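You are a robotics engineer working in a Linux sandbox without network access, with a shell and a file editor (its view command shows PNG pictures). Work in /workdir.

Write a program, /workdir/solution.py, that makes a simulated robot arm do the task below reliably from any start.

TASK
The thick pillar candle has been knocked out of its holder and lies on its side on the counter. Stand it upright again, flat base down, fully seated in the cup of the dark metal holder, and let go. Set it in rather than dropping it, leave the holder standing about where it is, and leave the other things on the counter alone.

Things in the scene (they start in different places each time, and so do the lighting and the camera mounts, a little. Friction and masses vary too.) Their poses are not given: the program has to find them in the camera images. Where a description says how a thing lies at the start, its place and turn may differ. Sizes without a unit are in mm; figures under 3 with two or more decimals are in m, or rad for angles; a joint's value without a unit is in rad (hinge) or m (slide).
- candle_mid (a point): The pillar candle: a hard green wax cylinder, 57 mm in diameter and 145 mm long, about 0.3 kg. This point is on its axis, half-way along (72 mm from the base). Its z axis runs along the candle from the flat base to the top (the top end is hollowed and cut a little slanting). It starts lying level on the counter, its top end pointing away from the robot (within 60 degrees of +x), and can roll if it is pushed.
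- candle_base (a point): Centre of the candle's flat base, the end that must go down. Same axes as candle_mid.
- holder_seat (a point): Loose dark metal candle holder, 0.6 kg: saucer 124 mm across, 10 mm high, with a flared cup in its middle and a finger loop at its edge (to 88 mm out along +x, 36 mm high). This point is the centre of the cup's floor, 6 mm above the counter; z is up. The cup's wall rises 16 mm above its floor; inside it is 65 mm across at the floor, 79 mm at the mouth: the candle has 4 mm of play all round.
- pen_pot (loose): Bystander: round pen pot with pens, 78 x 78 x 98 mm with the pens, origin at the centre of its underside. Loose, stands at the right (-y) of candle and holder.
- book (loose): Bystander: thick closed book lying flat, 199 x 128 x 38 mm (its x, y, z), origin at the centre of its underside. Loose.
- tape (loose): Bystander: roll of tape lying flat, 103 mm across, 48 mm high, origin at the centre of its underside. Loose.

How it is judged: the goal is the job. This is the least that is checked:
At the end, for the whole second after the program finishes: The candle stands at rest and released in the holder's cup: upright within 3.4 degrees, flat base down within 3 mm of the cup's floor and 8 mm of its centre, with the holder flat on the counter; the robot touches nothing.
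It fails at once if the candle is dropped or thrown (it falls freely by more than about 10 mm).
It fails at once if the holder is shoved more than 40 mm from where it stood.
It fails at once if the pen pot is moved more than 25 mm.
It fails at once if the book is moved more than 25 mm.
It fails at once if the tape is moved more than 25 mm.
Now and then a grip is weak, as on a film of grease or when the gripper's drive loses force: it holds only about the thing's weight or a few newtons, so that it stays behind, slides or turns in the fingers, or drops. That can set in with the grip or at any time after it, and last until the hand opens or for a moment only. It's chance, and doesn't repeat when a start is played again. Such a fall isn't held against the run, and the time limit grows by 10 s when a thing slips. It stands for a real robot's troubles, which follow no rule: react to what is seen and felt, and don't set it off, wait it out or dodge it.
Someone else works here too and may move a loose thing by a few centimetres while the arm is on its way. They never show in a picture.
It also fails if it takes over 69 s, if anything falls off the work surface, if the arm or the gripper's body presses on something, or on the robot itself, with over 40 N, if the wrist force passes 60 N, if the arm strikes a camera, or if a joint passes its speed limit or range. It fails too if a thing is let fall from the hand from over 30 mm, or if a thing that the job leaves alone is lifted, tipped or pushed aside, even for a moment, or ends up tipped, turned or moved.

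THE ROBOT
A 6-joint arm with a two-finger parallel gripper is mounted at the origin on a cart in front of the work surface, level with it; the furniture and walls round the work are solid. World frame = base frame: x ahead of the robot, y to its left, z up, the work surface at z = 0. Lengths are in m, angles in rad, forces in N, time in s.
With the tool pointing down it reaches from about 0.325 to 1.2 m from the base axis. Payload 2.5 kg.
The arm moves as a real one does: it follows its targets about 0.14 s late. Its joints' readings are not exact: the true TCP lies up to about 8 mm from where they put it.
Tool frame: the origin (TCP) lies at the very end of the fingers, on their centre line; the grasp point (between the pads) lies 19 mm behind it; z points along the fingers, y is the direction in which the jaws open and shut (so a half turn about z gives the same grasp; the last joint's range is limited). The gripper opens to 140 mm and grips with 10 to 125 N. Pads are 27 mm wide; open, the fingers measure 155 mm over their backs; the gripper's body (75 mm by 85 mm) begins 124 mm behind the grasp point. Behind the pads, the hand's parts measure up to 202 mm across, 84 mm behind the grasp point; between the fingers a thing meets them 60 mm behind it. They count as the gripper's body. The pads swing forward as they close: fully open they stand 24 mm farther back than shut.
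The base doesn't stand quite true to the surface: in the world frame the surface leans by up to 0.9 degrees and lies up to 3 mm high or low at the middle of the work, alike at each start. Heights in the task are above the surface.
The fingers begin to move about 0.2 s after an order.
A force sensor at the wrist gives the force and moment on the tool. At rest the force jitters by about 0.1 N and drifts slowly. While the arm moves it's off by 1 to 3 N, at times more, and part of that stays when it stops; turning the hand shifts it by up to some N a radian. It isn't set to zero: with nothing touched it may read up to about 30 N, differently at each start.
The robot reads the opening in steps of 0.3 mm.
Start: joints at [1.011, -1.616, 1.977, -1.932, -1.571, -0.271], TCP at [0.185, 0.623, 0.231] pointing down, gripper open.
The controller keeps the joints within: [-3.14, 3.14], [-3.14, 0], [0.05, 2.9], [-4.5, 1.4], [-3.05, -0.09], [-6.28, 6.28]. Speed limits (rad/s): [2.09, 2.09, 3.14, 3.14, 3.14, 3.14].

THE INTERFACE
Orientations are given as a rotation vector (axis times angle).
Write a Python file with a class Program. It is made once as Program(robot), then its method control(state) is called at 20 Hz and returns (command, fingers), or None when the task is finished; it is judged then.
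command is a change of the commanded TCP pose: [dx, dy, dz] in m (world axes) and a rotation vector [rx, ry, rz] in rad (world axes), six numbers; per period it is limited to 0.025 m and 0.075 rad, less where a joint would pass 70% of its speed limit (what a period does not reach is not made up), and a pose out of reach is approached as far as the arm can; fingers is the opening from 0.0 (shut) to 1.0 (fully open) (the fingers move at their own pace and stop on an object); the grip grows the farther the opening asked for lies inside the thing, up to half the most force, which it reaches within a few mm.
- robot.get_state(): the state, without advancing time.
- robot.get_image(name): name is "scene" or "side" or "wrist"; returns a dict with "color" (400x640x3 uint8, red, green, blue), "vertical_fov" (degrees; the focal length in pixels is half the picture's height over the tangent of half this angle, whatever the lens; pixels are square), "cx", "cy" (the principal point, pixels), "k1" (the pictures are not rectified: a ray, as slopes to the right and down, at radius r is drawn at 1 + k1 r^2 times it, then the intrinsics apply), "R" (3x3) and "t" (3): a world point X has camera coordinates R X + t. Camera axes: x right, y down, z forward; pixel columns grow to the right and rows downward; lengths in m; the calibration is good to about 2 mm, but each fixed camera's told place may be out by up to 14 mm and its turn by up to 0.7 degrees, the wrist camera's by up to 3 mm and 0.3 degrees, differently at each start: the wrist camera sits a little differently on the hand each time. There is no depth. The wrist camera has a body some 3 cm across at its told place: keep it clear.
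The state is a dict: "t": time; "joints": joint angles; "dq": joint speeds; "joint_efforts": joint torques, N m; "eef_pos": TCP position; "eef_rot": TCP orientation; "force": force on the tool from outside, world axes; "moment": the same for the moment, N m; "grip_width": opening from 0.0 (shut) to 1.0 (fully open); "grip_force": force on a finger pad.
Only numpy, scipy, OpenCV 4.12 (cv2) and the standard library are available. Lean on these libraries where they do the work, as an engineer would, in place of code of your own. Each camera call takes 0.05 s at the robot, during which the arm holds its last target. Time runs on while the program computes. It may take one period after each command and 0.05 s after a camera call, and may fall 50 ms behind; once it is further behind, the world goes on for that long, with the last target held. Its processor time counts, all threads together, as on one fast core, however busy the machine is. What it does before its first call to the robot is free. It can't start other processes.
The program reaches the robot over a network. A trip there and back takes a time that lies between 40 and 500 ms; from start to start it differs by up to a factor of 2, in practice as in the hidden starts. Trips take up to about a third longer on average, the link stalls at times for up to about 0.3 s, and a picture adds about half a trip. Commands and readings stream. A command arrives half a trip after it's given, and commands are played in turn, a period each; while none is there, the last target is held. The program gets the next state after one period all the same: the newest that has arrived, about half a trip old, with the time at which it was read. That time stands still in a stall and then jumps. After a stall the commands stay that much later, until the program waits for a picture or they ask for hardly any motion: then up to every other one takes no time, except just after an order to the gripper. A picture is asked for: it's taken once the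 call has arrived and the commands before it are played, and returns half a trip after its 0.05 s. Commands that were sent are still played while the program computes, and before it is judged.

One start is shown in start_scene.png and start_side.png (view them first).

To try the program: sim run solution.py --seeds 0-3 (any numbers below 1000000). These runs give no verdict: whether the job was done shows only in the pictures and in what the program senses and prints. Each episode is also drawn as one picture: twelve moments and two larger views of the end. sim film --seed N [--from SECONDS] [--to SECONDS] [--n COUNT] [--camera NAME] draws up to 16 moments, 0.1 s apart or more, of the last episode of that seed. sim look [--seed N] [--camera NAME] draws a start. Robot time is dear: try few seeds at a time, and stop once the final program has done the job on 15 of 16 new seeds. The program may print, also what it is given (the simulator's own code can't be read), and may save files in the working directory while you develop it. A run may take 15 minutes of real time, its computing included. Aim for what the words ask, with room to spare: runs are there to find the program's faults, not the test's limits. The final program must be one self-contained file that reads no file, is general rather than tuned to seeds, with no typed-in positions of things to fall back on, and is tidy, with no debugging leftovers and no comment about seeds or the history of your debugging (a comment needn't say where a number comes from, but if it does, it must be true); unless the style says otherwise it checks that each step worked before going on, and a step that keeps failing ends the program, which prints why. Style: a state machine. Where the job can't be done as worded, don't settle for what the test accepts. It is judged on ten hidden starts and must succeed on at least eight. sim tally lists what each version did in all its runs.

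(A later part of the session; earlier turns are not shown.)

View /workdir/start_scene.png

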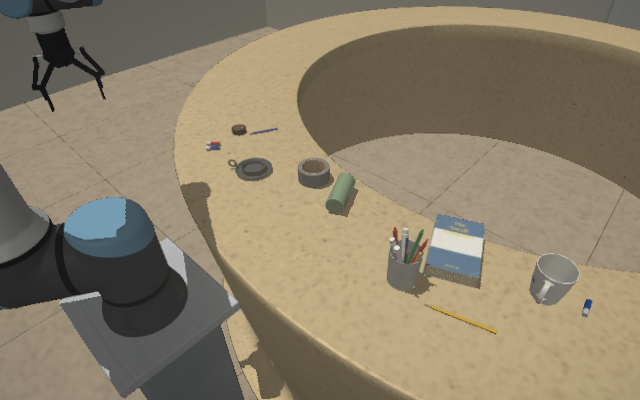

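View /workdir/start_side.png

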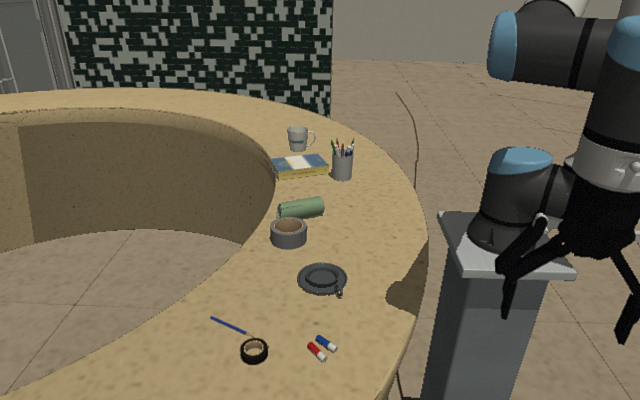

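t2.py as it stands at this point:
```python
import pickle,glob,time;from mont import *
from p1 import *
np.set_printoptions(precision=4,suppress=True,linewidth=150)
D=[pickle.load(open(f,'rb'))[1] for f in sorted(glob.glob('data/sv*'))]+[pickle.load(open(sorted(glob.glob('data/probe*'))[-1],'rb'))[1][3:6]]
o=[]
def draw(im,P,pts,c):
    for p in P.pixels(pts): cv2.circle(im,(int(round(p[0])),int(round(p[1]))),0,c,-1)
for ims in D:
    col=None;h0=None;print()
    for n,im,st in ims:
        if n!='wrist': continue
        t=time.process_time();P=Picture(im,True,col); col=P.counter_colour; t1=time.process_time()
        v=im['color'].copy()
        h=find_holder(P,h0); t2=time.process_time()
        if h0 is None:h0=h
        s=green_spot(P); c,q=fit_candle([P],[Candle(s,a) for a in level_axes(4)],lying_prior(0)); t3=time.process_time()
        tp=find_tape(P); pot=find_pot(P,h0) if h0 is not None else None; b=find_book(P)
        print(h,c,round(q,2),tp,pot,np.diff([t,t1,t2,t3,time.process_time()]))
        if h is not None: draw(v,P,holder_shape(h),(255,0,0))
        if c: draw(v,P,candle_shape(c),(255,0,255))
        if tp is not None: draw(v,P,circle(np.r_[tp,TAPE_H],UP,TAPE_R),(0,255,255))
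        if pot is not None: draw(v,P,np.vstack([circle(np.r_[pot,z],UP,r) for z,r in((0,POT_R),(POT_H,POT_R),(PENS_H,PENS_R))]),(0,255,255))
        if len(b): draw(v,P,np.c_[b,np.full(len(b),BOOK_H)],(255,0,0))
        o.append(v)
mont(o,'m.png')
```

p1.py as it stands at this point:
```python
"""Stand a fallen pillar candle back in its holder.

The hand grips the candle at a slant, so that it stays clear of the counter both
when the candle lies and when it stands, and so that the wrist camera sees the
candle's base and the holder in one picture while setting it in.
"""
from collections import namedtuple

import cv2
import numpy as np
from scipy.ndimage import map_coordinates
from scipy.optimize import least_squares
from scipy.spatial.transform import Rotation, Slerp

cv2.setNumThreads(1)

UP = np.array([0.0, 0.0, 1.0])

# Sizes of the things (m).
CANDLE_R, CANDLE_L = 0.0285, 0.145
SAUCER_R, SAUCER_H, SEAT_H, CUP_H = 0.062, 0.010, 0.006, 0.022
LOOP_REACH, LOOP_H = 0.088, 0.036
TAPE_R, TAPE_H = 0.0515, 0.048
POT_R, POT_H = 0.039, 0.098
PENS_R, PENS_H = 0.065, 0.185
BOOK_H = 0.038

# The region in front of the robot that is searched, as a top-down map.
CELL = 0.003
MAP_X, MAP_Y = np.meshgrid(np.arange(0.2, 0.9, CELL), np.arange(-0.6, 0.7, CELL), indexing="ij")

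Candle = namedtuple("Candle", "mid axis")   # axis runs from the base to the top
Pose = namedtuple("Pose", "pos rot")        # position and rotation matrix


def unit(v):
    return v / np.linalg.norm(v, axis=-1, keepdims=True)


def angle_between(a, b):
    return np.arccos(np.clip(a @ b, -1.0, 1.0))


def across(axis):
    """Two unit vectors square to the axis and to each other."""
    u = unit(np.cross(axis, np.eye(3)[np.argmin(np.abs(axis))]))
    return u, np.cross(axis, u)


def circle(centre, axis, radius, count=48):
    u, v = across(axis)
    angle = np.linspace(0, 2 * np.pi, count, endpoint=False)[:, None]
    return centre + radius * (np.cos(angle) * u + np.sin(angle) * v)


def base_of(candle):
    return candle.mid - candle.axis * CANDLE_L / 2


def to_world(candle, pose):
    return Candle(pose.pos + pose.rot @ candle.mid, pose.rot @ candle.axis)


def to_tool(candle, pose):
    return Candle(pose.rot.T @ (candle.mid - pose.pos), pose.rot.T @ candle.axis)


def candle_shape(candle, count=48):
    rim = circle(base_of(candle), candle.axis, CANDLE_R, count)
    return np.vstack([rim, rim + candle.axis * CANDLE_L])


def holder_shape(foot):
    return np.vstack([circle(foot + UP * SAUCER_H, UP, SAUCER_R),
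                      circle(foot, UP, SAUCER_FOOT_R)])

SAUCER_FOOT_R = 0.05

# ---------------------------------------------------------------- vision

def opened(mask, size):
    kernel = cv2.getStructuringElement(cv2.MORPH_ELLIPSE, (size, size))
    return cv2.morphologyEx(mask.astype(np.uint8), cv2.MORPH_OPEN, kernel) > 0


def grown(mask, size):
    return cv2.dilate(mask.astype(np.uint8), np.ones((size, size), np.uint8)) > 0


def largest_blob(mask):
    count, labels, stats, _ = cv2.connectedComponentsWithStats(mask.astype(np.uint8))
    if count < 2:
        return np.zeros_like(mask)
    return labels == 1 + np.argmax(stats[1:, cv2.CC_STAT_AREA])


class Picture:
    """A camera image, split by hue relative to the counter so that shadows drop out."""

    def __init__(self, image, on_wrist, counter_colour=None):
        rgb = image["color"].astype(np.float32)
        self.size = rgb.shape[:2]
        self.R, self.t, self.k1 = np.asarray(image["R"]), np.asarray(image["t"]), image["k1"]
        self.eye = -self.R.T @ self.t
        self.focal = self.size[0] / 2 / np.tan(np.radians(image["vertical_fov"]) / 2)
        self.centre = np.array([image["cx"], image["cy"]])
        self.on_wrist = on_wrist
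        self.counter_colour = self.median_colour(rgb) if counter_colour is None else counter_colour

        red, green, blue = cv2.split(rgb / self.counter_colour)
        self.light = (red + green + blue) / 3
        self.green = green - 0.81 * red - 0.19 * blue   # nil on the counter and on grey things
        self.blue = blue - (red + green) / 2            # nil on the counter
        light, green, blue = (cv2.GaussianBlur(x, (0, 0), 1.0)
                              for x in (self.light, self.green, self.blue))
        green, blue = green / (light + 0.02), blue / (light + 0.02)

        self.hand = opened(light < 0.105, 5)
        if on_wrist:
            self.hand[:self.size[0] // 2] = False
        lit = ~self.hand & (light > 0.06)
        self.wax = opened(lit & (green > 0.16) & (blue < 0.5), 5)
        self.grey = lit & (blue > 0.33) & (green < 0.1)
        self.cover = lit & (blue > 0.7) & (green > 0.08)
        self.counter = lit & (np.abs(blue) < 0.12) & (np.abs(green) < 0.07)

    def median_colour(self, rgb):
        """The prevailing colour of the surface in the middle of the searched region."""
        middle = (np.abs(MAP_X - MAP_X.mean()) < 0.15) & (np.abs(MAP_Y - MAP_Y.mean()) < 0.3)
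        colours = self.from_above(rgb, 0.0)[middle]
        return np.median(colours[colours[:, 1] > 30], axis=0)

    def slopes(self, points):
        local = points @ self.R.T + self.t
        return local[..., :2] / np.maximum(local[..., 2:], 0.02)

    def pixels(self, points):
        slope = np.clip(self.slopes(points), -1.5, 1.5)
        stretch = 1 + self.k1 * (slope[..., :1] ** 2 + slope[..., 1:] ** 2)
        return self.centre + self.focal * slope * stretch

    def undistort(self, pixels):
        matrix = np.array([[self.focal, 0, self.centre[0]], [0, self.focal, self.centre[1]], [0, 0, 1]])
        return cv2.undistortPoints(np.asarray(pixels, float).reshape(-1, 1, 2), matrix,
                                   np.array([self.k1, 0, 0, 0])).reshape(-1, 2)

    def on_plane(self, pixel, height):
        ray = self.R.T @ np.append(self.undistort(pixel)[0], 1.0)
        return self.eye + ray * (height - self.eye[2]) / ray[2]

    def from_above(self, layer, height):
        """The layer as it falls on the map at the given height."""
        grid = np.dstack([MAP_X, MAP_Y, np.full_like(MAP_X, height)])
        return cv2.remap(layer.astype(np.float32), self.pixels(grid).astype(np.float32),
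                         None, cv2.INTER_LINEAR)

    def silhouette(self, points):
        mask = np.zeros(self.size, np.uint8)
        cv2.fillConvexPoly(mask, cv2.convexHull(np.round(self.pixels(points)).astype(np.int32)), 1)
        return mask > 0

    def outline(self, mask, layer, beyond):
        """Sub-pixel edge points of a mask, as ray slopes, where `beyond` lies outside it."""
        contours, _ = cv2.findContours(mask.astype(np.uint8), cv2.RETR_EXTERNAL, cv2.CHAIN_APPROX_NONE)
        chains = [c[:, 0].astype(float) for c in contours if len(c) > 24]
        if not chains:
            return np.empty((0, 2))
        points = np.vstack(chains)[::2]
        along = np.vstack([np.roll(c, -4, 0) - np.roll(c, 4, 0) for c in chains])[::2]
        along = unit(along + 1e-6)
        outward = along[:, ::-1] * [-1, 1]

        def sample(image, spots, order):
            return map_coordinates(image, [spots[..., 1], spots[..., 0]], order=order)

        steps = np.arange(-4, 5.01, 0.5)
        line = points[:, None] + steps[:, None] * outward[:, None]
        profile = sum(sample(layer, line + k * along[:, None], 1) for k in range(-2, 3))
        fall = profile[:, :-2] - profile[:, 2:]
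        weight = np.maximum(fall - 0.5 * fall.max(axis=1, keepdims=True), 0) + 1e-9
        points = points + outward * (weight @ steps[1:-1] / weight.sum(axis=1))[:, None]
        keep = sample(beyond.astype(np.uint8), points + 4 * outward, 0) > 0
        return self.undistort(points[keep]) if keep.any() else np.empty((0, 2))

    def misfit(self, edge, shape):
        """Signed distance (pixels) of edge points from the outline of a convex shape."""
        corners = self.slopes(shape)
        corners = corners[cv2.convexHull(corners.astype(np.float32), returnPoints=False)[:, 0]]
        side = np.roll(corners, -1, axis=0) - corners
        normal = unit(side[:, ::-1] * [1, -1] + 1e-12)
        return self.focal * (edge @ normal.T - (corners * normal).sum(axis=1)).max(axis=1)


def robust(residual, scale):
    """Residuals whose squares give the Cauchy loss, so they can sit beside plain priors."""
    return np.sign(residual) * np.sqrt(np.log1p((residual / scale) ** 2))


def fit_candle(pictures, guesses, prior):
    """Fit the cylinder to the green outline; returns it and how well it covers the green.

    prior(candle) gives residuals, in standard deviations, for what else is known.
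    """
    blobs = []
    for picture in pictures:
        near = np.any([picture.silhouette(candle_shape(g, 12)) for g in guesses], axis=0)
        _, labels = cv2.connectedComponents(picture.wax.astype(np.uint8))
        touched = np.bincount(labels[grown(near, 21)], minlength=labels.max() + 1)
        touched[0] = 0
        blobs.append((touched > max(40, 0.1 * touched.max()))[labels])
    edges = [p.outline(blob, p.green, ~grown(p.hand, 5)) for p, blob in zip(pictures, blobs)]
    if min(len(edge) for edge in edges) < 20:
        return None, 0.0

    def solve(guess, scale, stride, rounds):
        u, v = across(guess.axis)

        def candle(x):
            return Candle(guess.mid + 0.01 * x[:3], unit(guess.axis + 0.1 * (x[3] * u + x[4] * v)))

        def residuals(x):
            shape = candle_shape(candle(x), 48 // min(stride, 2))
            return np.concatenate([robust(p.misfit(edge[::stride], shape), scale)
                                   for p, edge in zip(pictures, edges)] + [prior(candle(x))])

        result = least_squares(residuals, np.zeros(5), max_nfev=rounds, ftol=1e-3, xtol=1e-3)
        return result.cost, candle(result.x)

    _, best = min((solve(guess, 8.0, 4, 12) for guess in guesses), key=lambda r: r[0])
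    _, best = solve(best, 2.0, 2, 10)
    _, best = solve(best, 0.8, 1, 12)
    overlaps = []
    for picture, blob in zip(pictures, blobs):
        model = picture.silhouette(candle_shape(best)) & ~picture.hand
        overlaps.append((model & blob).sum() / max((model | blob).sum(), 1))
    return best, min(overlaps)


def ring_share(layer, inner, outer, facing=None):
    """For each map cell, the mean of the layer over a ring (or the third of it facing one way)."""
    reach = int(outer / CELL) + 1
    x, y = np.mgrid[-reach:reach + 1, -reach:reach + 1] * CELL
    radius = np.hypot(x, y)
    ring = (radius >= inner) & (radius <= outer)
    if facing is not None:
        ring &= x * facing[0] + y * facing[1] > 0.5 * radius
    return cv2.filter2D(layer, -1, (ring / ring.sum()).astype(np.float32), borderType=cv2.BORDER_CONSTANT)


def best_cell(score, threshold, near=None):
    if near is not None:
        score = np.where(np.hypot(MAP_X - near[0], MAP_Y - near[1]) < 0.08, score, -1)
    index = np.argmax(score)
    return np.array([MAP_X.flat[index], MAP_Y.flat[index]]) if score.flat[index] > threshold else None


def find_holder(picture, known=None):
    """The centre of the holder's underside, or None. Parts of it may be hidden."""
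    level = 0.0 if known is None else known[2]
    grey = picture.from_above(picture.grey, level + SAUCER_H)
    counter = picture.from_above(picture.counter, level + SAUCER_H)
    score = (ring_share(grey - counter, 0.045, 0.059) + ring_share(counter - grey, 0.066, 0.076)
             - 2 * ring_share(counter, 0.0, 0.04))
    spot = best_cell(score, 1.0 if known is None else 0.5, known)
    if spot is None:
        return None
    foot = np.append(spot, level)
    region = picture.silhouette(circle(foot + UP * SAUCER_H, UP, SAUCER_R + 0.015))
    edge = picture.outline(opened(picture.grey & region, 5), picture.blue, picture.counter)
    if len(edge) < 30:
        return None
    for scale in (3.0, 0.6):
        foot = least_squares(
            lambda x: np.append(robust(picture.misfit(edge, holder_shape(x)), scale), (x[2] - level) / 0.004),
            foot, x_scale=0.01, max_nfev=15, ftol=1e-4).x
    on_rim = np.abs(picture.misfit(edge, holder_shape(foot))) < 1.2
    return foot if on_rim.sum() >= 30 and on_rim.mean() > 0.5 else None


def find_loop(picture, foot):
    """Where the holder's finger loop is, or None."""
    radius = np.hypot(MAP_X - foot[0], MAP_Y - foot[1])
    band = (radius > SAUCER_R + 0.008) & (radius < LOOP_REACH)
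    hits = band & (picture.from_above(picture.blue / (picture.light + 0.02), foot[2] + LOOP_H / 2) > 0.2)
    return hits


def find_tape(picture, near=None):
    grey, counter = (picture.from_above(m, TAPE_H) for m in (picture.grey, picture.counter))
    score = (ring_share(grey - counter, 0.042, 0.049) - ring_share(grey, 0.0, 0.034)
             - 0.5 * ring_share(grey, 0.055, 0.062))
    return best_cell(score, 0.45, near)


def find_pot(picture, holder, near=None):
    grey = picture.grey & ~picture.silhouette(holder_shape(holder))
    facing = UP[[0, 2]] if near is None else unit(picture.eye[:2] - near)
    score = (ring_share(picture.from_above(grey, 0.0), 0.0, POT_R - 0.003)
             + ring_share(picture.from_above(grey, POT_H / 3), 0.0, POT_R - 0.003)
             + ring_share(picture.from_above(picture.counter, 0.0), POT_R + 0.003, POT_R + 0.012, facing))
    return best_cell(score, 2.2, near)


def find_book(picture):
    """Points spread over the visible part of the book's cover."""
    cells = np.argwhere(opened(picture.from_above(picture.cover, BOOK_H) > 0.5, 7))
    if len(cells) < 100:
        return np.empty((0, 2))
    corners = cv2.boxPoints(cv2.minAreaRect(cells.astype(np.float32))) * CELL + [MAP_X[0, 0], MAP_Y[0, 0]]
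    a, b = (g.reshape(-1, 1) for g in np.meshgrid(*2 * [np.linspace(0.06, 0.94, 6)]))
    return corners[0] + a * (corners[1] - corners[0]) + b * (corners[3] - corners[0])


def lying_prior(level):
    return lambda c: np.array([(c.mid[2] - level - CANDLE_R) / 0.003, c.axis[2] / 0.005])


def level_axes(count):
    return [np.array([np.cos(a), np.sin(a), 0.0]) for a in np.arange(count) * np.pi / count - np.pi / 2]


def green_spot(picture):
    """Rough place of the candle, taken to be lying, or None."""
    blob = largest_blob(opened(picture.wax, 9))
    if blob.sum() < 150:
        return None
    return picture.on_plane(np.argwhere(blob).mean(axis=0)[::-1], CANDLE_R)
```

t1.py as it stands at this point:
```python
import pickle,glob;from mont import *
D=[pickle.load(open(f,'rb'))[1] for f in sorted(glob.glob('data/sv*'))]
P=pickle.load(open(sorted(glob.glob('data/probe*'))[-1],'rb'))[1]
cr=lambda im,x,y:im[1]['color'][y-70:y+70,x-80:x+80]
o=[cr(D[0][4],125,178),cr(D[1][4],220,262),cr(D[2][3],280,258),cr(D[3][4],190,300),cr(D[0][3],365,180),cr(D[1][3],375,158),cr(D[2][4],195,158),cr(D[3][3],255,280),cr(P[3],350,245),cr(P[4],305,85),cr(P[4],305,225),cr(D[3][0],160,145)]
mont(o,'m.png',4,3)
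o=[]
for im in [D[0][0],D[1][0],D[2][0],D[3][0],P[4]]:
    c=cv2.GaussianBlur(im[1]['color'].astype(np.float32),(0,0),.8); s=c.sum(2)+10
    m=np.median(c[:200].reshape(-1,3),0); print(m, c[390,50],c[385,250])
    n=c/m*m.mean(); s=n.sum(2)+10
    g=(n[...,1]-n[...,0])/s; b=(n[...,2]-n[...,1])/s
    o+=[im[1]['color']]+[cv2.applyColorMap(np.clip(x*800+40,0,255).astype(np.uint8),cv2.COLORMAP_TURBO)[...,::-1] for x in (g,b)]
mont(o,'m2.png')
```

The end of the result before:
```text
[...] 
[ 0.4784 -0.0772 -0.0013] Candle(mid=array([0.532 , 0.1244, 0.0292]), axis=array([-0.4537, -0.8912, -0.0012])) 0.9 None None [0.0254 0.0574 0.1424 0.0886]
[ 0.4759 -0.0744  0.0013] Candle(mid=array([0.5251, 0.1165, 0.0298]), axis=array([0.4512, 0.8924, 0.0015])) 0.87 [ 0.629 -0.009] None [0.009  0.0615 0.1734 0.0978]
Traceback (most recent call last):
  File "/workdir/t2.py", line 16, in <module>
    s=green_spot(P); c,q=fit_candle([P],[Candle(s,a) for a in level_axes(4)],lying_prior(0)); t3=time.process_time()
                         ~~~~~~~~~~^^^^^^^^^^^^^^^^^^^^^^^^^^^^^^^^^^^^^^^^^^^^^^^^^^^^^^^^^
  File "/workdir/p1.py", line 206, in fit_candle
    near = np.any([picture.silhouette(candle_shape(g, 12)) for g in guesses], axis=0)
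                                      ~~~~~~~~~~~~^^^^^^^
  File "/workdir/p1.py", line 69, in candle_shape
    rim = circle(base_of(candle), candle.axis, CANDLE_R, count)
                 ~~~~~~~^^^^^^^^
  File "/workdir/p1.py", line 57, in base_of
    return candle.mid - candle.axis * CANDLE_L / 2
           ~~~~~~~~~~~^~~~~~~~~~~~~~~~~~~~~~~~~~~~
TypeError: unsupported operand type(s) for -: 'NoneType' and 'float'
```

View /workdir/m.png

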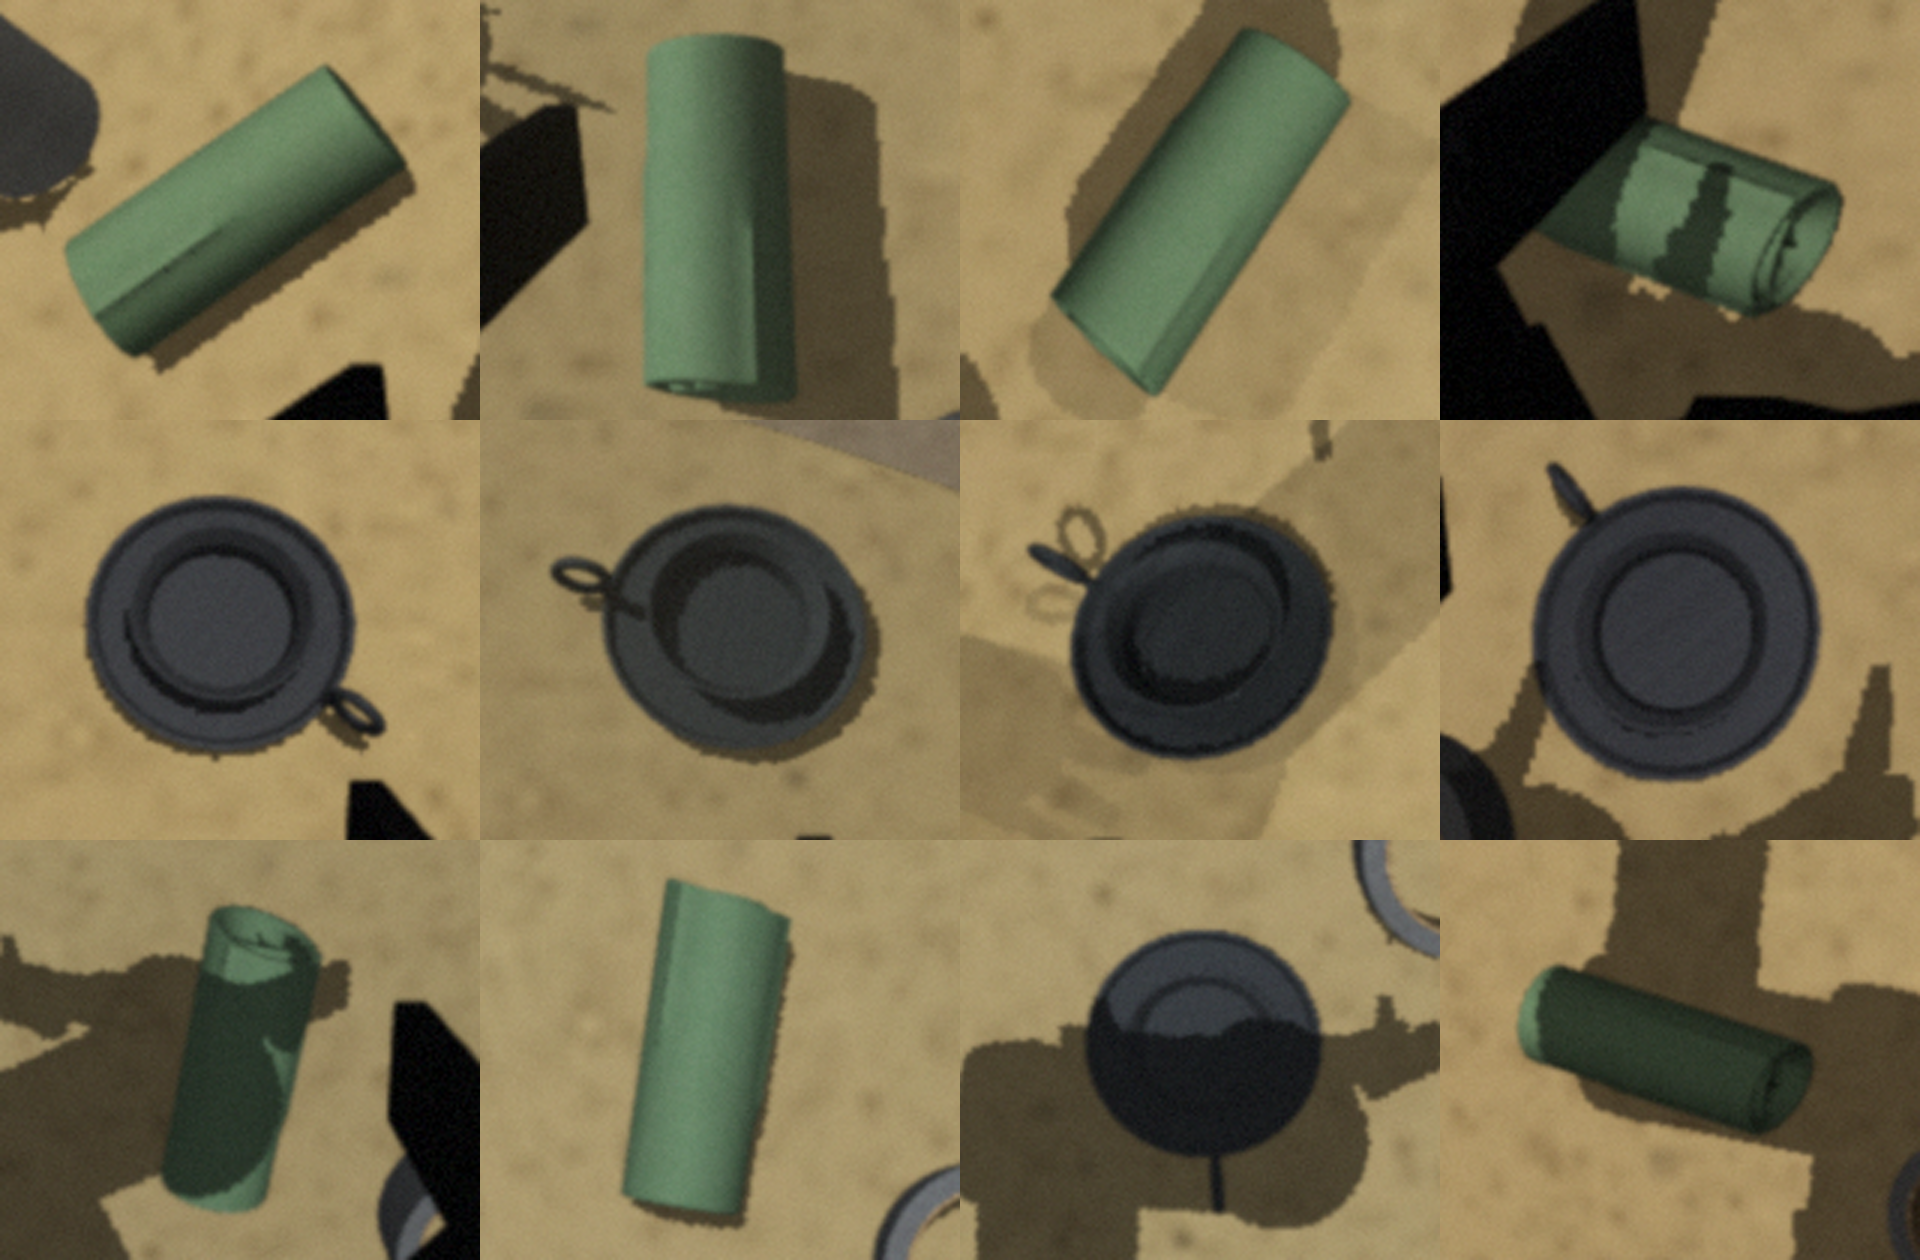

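```bash
cd /workdir; sed -i 's/for a in level_axes(4)\],lying_prior(0));/for a in level_axes(4)],lying_prior(0)) if s is not None else (None,0);/' t2.py; cat >> t2.py <<'E'
mont([o[2][108:248,45:205],o[5][192:332,140:300],o[7][188:328,200:360],o[13][15:155,225:385],o[1][110:250,285:445],o[4][88:228,295:455],o[8][88:228,115:275],o[10][210:350,175:335]],'m2.png',4,3)
E
OMP_NUM_THREADS=1 python3 t2.py | tail -2
```

View /workdir/m.png

View /workdir/m2.png

```text
[ 0.4759 -0.0744  0.0013] Candle(mid=array([0.5251, 0.1165, 0.0298]), axis=array([0.4512, 0.8924, 0.0015])) 0.87 [ 0.629 -0.009] None [0.0107 0.0649 0.1615 0.1024]
[ 0.474  -0.073   0.0001] None 0 [ 0.626 -0.012] [ 0.419 -0.417] [0.0087 0.0594 0.0024 0.0844]
```

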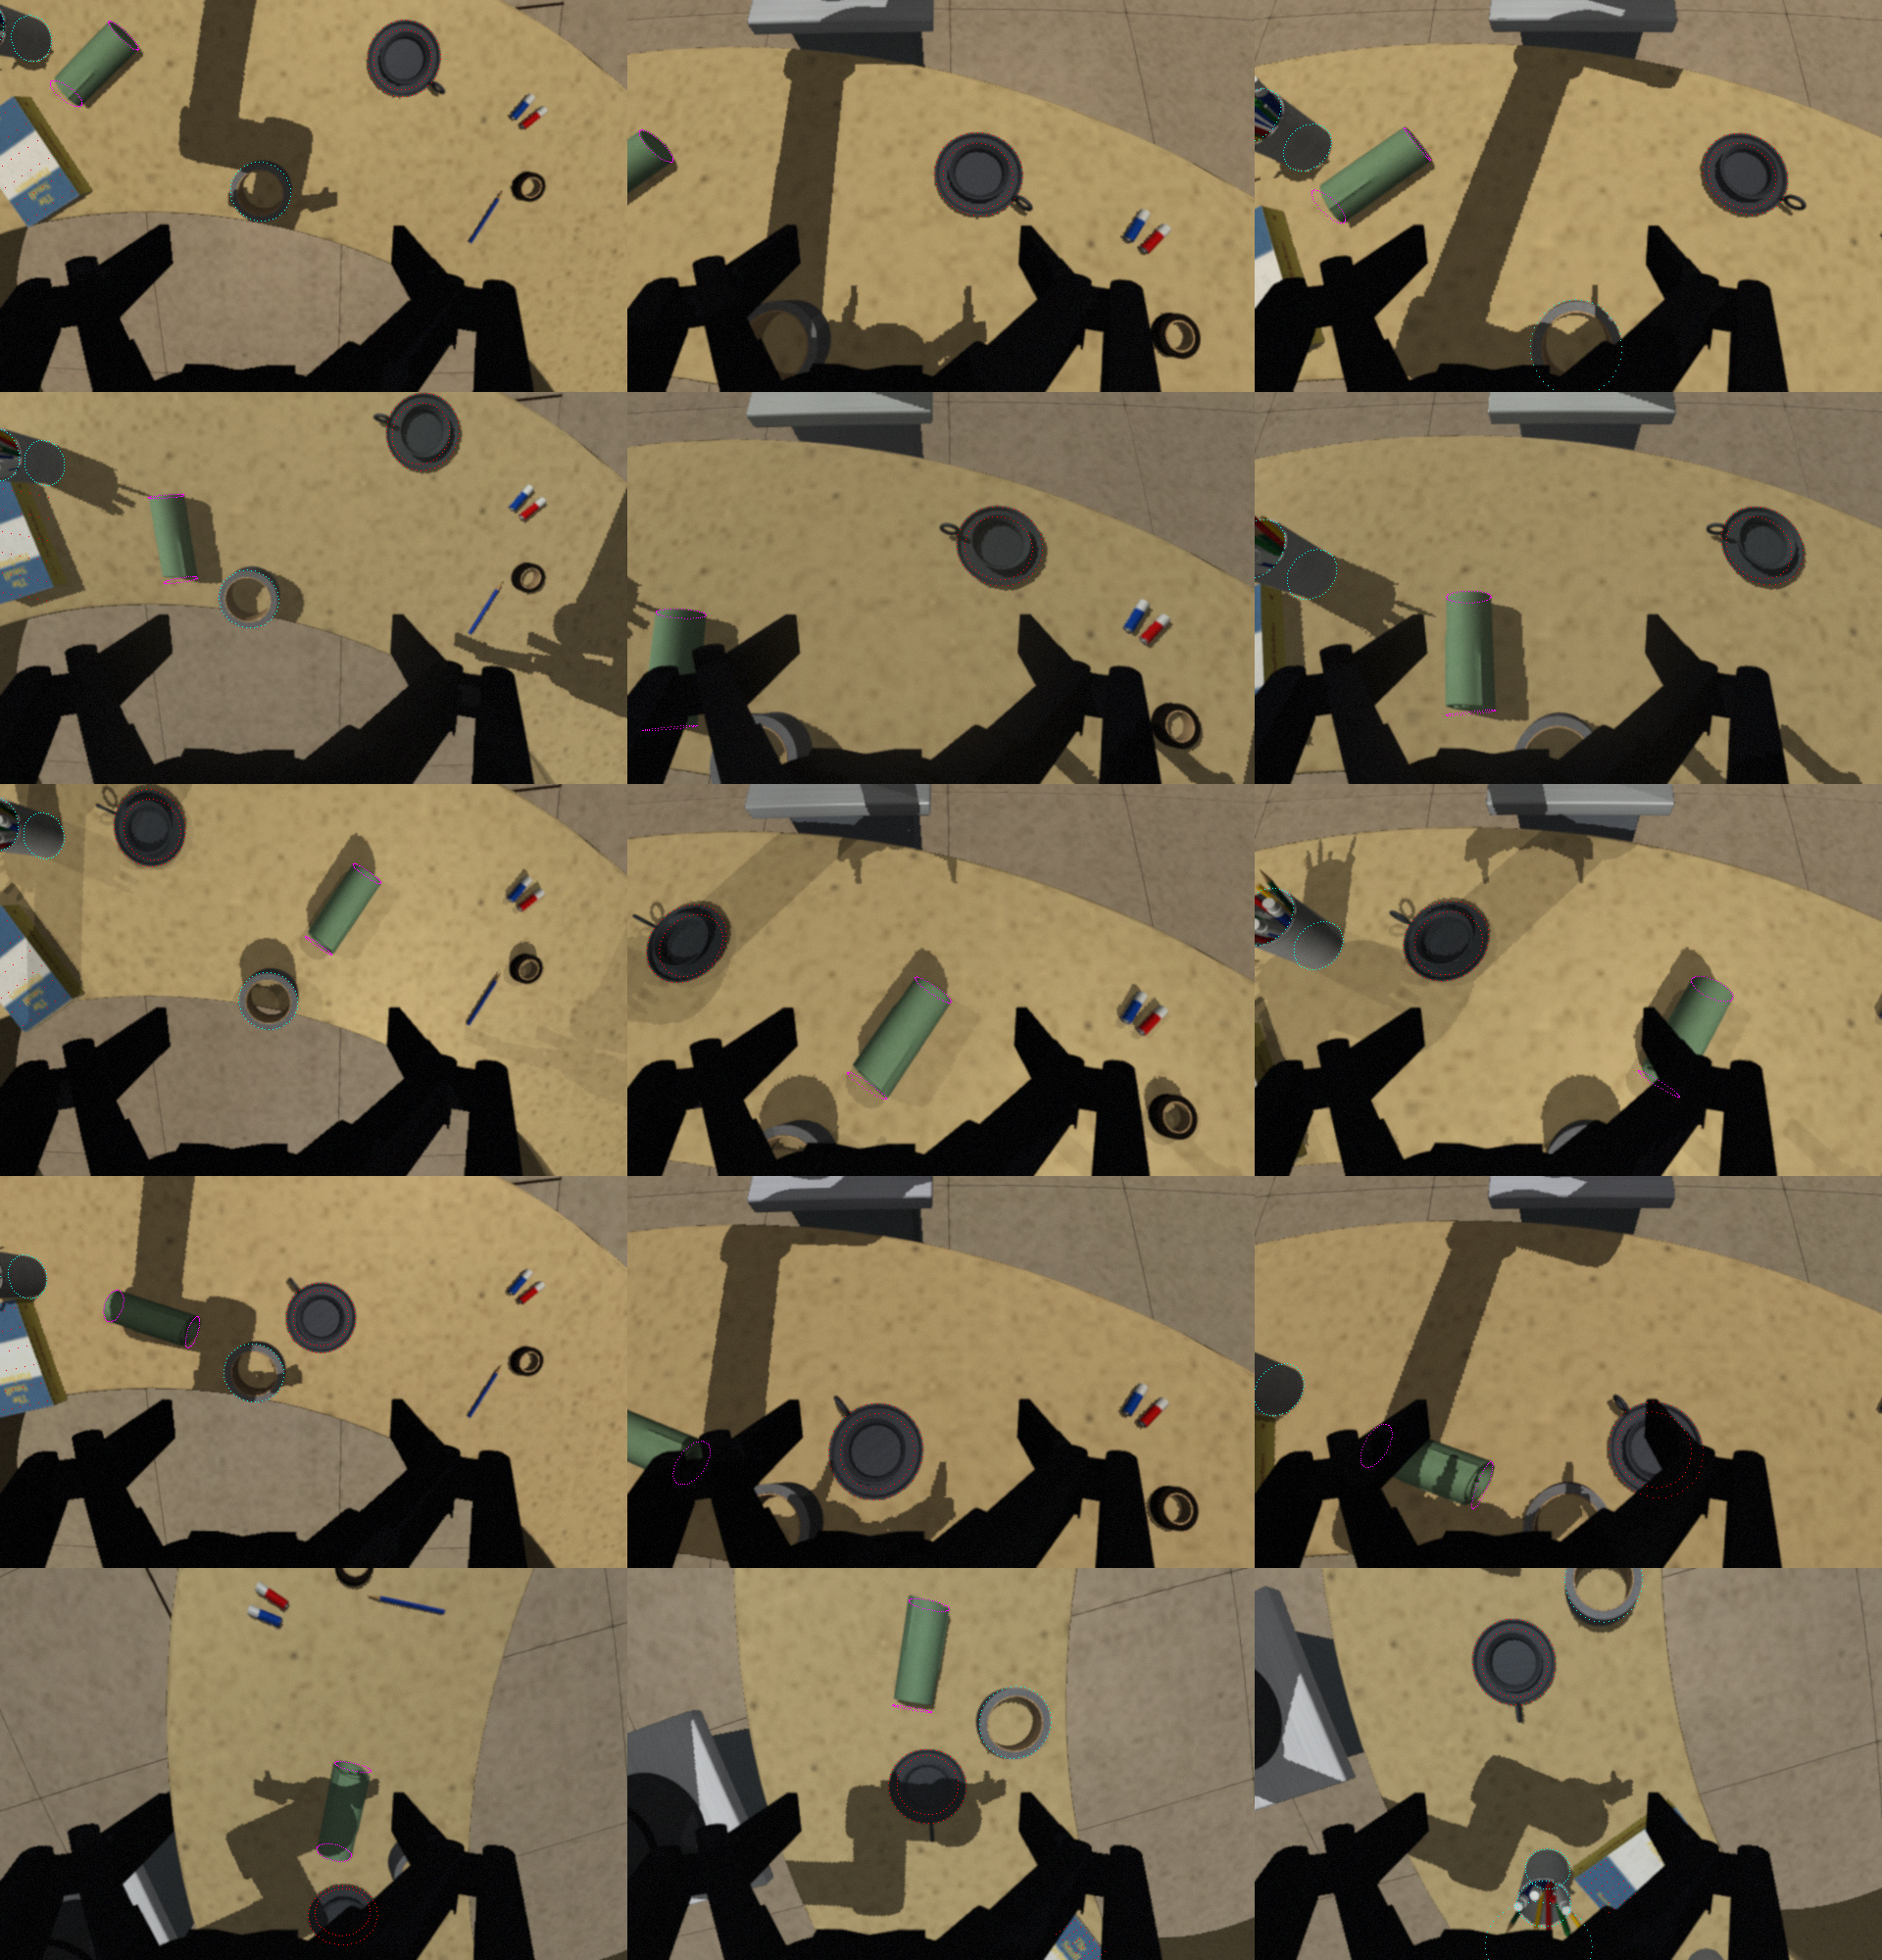

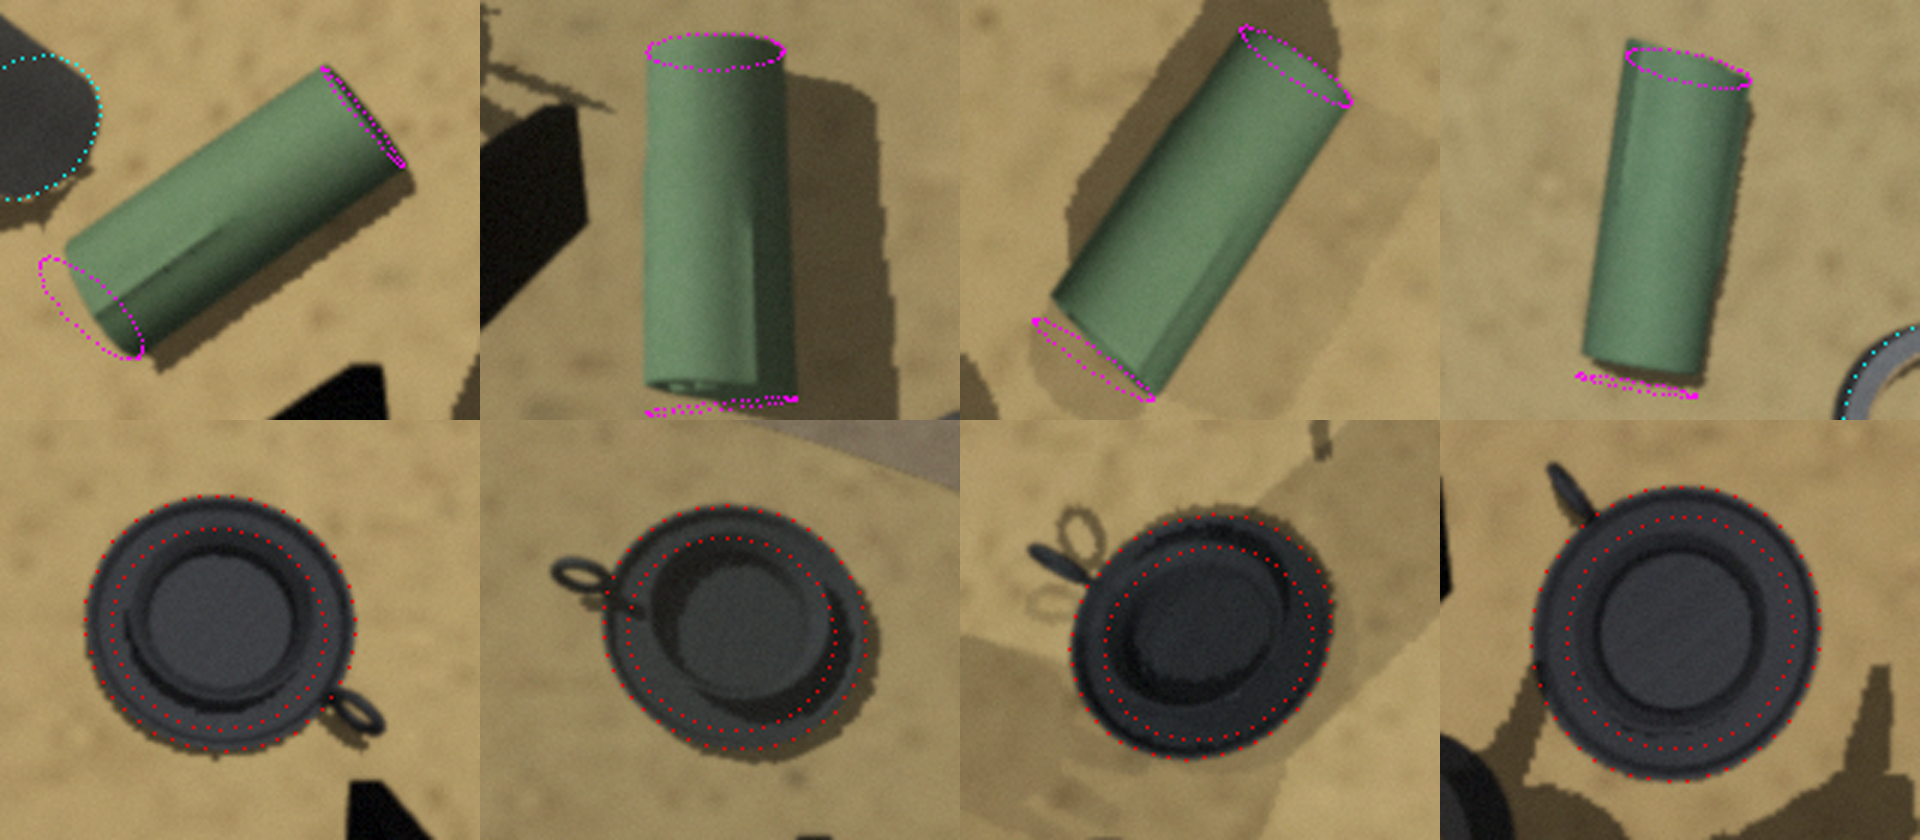

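```bash
cd /workdir; python3 - <<'E'
s=open('p1.py').read()
s=s.replace('''CANDLE_R, CANDLE_L = 0.0285, 0.145
''','''CANDLE_R, CANDLE_L = 0.0285, 0.145
TOP_SLANT = 0.0055      # the top rim rises and falls this much about its mean height
''')
s=s.replace('''def candle_shape(candle, count=48):
    rim = circle(base_of(candle), candle.axis, CANDLE_R, count)
    return np.vstack([rim, rim + candle.axis * CANDLE_L])
''','''def candle_shape(candle, count=48, slant=np.zeros(3)):
    """Points on both rims; `slant` points to the high side of the top, in units of TOP_SLANT."""
    rim = circle(np.zeros(3), candle.axis, CANDLE_R, count)
    length = CANDLE_L + TOP_SLANT * (rim @ slant / CANDLE_R - 1)
    return base_of(candle) + np.vstack([rim, rim + length[:, None] * candle.axis])
''')
a=s.index('    def solve(guess');b=s.index('def ring_share')
s=s[:a]+'''    def solve(guess, scale, stride, rounds):
        u, v = across(guess.axis)

        def candle(x):
            return Candle(guess.mid + 0.01 * x[:3], unit(guess.axis + 0.1 * (x[3] * u + x[4] * v)))

        def residuals(x):
            shape = candle_shape(candle(x), 48 // min(stride, 2), x[5] * u + x[6] * v)
            return np.concatenate([robust(p.misfit(edge[::stride], shape), scale)
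                                   for p, edge in zip(pictures, edges)] + [prior(candle(x)), x[5:]])

        result = least_squares(residuals, np.zeros(7), max_nfev=rounds, ftol=2e-3, xtol=1e-3)
        return result.cost, candle(result.x), result.x[5:]

    _, best,_ = min((solve(guess, 8.0, 4, 12) for guess in guesses), key=lambda r: r[0])
    _, best,_ = solve(best, 2.0, 2, 10)
    cost, best,sl = solve(best, 0.8, 1, 14)
    overlaps = []
    for picture, blob in zip(pictures, blobs):
        model = picture.silhouette(candle_shape(best)) & ~picture.hand
        overlaps.append((model & blob).sum() / max((model | blob).sum(), 1))
    return best, min(overlaps),cost,sl,len(edges[0])


'''+s[b:]
open('p1.py','w').write(s)
E
cat > t3.py <<'E'
import pickle,glob,time
from p1 import *
np.set_printoptions(precision=4,suppress=True,linewidth=150)
D=[pickle.load(open(f,'rb'))[1] for f in sorted(glob.glob('data/sv*'))]+[pickle.load(open(sorted(glob.glob('data/probe*'))[-1],'rb'))[1][3:5]]
for ims in D:
    col=None;print()
    for n,im,st in ims:
        if n!='wrist': continue
        P=Picture(im,True,col); col=P.counter_colour
        s=green_spot(P); c=fit_candle([P],[Candle(s,a) for a in level_axes(4)],lying_prior(0))[0]
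        a=c.axis*np.sign(c.axis[0])
        r=[fit_candle([P],[Candle(c.mid,k*a)],lying_prior(0)) for k in(1,-1)]
        print(r[0][0].mid,round(r[0][1],2),r[0][4],'cost',round(r[0][2],1),round(r[1][2],1),np.hypot(*r[0][3]).round(2),np.hypot(*r[1][3]).round(2))
E
OMP_NUM_THREADS=1 python3 t3.py
```

```text

[ 0.4379 -0.3008  0.0258] 0.89 93 cost 12.7 22.7 1.22 0.62
[ 0.4398 -0.3013  0.027 ] 0.88 47 cost 3.8 3.1 0.0 0.36
[ 0.439  -0.2997  0.0261] 0.9 122 cost 10.6 24.8 1.34 0.41

[ 0.5772 -0.1719  0.0297] 0.83 110 cost 6.1 15.4 1.08 0.48
[ 0.5786 -0.1715  0.0292] 0.89 67 cost 3.0 1.5 0.0 0.36
[ 0.5569 -0.1525  0.0342] 0.9 156 cost 24.0 39.8 1.31 0.29

[0.5433 0.1181 0.0284] 0.91 96 cost 10.5 10.9 0.23 0.09
[0.5446 0.1196 0.0299] 0.92 129 cost 16.7 33.1 1.01 0.29
[0.5424 0.1217 0.0258] 0.87 70 cost 3.3 3.1 0.0 0.16

[ 0.5699 -0.2086  0.0267] 0.89 110 cost 10.6 15.2 0.97 0.6
[ 0.5757 -0.1914  0.0286] 0.95 42 cost 1.9 1.9 0.0 0.02
[ 0.59   -0.2036  0.0326] 0.9 90 cost 8.0 24.2 1.53 0.0

[0.5322 0.1251 0.0303] 0.91 118 cost 13.4 19.4 1.08 0.77
[0.5299 0.1258 0.0308] 0.9 136 cost 17.6 38.9 1.14 0.26
```

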